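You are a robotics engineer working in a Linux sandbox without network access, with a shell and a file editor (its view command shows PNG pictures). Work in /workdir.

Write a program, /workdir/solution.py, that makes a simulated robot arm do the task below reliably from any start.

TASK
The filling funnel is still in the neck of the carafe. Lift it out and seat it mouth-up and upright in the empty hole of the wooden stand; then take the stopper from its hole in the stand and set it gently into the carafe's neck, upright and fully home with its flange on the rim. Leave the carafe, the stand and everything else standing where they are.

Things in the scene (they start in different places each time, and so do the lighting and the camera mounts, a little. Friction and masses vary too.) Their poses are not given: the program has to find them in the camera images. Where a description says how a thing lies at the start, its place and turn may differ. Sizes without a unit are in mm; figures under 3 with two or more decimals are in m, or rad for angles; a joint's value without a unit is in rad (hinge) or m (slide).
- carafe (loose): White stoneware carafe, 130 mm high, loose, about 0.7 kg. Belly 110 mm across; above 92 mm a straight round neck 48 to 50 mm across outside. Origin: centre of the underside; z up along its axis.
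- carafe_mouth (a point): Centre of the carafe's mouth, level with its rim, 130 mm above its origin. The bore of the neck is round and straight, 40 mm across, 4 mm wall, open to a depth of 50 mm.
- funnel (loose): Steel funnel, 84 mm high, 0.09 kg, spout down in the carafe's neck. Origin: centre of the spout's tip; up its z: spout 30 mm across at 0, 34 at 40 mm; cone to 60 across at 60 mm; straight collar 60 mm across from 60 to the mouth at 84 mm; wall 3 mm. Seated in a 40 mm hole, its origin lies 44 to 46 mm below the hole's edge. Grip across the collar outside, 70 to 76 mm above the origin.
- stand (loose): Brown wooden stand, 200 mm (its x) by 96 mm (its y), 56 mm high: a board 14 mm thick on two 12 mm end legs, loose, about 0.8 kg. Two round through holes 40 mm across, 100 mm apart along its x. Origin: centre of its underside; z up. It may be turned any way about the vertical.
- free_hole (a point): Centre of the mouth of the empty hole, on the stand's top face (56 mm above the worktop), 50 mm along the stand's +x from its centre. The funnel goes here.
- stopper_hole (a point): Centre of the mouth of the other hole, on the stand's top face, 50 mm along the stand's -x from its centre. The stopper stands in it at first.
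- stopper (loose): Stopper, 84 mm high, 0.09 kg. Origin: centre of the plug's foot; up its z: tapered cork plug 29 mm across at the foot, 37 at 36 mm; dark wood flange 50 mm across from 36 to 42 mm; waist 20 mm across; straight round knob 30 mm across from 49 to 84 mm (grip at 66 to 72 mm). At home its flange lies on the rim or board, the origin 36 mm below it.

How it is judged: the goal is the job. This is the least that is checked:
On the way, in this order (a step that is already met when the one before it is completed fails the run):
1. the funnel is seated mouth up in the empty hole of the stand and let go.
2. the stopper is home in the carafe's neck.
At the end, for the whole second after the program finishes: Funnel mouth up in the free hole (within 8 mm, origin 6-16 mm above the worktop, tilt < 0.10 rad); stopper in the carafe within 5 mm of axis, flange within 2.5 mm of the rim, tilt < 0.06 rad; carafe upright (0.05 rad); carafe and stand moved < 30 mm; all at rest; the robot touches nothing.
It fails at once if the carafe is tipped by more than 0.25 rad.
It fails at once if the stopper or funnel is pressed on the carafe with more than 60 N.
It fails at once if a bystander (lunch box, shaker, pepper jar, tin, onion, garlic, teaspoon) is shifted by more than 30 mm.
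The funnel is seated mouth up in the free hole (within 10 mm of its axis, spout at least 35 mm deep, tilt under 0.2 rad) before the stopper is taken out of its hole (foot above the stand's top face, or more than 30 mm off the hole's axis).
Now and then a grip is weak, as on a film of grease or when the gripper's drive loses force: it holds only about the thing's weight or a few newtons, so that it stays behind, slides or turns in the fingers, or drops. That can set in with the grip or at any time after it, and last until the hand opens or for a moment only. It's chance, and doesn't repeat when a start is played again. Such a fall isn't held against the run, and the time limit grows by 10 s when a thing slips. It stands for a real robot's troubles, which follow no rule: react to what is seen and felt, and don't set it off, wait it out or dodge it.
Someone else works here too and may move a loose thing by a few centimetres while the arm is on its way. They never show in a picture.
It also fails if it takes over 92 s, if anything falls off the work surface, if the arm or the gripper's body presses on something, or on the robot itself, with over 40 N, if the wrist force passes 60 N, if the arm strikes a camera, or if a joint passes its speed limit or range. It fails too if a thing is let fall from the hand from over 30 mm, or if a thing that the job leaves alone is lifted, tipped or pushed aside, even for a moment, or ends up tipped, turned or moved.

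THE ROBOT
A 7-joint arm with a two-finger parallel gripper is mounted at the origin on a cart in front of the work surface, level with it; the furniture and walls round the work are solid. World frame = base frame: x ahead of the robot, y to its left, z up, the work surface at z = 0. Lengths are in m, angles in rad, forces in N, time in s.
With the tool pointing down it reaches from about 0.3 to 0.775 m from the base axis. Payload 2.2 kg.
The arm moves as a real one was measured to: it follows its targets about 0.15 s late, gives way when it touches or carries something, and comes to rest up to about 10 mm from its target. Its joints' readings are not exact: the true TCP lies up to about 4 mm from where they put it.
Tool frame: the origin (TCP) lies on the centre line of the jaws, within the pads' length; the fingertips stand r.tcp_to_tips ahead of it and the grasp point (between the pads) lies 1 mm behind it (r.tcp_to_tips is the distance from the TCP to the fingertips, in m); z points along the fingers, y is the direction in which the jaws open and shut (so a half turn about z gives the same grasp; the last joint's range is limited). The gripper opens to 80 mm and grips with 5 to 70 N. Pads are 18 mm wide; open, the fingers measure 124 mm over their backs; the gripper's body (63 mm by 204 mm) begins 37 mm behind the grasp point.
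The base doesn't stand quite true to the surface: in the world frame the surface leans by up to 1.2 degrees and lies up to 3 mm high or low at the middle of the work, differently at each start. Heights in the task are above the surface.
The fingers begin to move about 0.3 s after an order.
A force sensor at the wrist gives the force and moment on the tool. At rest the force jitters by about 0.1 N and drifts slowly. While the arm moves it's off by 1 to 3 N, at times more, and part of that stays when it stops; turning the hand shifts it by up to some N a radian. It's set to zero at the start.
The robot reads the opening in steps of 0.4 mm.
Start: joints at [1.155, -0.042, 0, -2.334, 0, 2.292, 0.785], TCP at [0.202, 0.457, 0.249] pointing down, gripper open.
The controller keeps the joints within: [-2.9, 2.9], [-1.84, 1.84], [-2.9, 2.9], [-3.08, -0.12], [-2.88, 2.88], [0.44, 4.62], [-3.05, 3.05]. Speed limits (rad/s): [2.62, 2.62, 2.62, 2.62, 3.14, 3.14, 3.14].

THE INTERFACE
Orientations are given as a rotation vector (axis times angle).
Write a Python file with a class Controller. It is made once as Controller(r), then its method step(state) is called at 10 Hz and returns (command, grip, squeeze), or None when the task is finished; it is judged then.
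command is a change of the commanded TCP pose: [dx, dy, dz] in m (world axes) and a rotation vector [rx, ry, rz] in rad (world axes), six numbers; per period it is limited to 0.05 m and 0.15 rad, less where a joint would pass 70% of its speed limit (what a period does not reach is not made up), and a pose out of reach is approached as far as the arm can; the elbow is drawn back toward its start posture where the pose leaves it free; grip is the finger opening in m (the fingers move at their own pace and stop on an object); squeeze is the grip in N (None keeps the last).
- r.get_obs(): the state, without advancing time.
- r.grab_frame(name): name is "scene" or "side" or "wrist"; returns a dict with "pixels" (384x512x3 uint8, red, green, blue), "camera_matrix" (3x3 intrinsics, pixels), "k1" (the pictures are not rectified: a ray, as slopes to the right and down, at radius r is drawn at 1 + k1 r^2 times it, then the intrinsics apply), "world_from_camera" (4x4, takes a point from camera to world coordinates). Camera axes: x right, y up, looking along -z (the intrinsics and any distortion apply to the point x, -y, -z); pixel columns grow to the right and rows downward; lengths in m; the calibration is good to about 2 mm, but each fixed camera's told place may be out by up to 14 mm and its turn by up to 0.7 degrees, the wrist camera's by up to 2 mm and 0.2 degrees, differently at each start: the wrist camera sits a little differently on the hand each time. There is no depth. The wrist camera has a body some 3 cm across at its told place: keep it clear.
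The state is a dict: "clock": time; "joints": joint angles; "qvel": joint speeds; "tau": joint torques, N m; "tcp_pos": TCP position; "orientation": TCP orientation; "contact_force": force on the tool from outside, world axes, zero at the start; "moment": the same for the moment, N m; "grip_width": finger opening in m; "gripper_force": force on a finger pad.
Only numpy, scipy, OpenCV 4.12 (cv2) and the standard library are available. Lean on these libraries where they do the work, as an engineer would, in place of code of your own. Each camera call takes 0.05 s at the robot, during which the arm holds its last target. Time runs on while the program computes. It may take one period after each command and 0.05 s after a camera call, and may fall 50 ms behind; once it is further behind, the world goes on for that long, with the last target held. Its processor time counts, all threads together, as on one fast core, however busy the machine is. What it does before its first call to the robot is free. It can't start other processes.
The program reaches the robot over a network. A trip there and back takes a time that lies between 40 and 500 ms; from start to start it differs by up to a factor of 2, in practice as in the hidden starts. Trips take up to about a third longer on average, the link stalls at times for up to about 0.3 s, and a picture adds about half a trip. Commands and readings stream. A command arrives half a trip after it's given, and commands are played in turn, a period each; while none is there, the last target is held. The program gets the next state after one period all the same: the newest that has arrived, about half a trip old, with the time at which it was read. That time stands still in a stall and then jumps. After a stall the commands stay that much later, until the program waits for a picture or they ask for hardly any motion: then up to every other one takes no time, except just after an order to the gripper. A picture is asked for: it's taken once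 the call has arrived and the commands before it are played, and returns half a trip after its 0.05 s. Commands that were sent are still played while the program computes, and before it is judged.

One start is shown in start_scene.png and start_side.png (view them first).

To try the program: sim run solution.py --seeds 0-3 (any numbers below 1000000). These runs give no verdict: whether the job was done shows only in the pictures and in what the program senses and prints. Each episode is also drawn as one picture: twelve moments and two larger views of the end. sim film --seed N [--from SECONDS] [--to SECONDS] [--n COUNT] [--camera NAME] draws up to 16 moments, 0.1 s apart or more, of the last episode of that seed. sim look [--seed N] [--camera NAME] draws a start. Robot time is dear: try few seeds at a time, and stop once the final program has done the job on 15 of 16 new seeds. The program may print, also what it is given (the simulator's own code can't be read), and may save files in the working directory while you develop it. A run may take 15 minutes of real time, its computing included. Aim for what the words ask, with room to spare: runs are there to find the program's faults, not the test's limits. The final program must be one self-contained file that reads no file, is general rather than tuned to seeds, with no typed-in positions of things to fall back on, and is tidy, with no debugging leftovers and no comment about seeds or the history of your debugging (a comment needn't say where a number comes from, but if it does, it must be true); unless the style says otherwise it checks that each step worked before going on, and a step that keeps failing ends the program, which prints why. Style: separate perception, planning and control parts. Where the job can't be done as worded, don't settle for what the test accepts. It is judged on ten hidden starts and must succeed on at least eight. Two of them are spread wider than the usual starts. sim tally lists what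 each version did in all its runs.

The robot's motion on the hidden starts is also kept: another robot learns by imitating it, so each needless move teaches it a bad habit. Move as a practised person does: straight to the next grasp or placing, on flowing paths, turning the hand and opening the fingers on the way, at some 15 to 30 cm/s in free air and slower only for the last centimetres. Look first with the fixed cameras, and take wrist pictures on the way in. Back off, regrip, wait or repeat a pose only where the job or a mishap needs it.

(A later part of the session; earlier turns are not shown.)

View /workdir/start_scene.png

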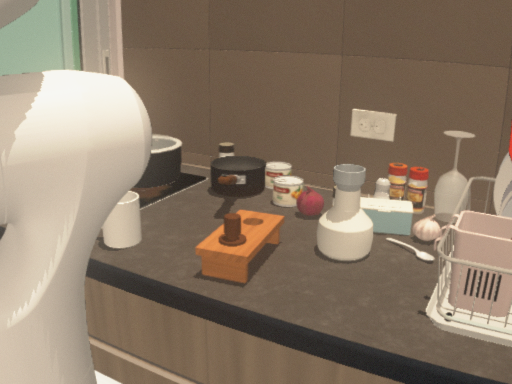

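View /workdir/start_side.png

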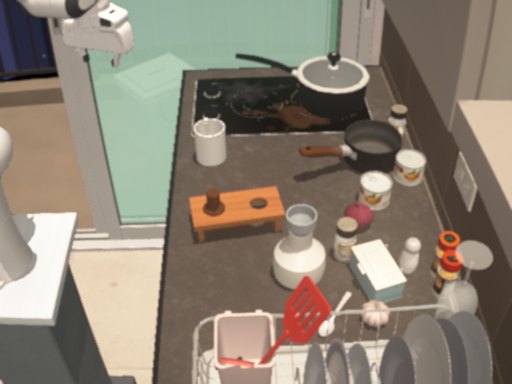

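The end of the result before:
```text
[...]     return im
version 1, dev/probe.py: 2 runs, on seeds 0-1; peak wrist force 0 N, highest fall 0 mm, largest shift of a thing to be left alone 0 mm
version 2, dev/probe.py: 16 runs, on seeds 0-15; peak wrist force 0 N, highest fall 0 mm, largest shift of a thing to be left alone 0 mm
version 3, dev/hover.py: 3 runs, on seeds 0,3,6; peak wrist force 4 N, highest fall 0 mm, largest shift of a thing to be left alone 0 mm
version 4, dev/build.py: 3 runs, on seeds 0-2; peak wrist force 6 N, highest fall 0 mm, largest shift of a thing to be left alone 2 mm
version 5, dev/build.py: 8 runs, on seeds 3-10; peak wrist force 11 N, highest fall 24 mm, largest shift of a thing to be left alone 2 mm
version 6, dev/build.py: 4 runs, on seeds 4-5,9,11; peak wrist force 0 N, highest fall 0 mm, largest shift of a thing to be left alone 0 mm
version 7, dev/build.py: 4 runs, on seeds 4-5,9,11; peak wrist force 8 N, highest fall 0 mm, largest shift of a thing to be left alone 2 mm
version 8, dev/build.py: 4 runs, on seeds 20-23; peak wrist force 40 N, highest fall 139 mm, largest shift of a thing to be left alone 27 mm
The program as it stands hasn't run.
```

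View /workdir/start_scene.png

```bash
cd /workdir && cat > dev/z2.py <<'E'
from lib import *
ims=[]
for s,look,part in (('22',4,THE_FUNNEL),('21',5,THE_FUNNEL),('20',6,THE_STOPPER),('23',7,THE_STOPPER)):
    d=pickle.load(open(f'data/drops/a{s}.pkl','rb'));sh=pose((d['err'],0,0))
    P=[Picture({**f,'world_from_camera':f['world_from_camera']@(sh if n=='wrist' else np.eye(4))}) for n,f,o in d['pics']]
    sc=Scene(P[1:3]);view=lambda k:(P[k],placed(hand_model(d['pics'][k][2]['grip_width']),P[k].pose@inverse(d['mount']@sh)))
    p,scr=view(3);sc.see_holder(p,CARAFE,scr);sc.see_part(p,THE_FUNNEL,scr)
    if part is THE_STOPPER:
        sc.put(THE_FUNNEL,THE_FUNNEL.home);p,scr=view(5 if s=='20' else 6);sc.see_holder(p,BOARD,scr);sc.see_part(p,part,scr)
    sc.put(part);p,scr=view(look);sc.see_holder(p,BOARD,scr);sc.see_holder(p,CARAFE,scr);t=time.time();print(s,sc.find_part(p,part,scr),sc.tones[part].round(2).tolist(),time.time()-t)
    im=draw(p,sc.bodies(),scr,z=1)
    a=cv2.cvtColor((likeness(p,sc.tones[part])*255).astype(np.uint8),cv2.COLOR_GRAY2BGR)
    ims.append(np.hstack([p.rgb[:,:,::-1].astype(np.uint8),im,a]))
cv2.imwrite('pics/z1.png',np.vstack(ims))
E
python3 dev/z2.py
```

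View /workdir/pics/z1.png

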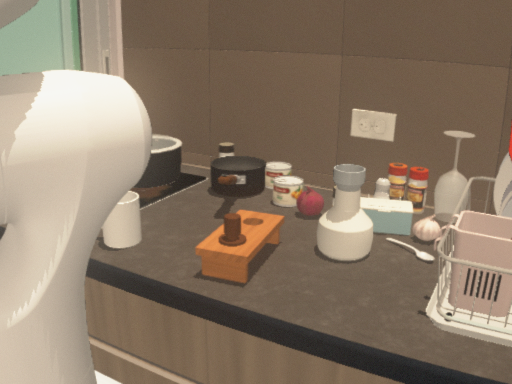

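```text
22 True [1.0, 0.05999999865889549, 0.009999999776482582] 0.21866965293884277
21 True [1.0399999618530273, 0.05000000074505806, -0.0] 0.9356124401092529
20 True [0.9399999976158142, 0.5299999713897705, 0.0] 1.2360804080963135
23 True [0.9100000262260437, 0.5899999737739563, -0.03999999910593033] 0.3275134563446045
```

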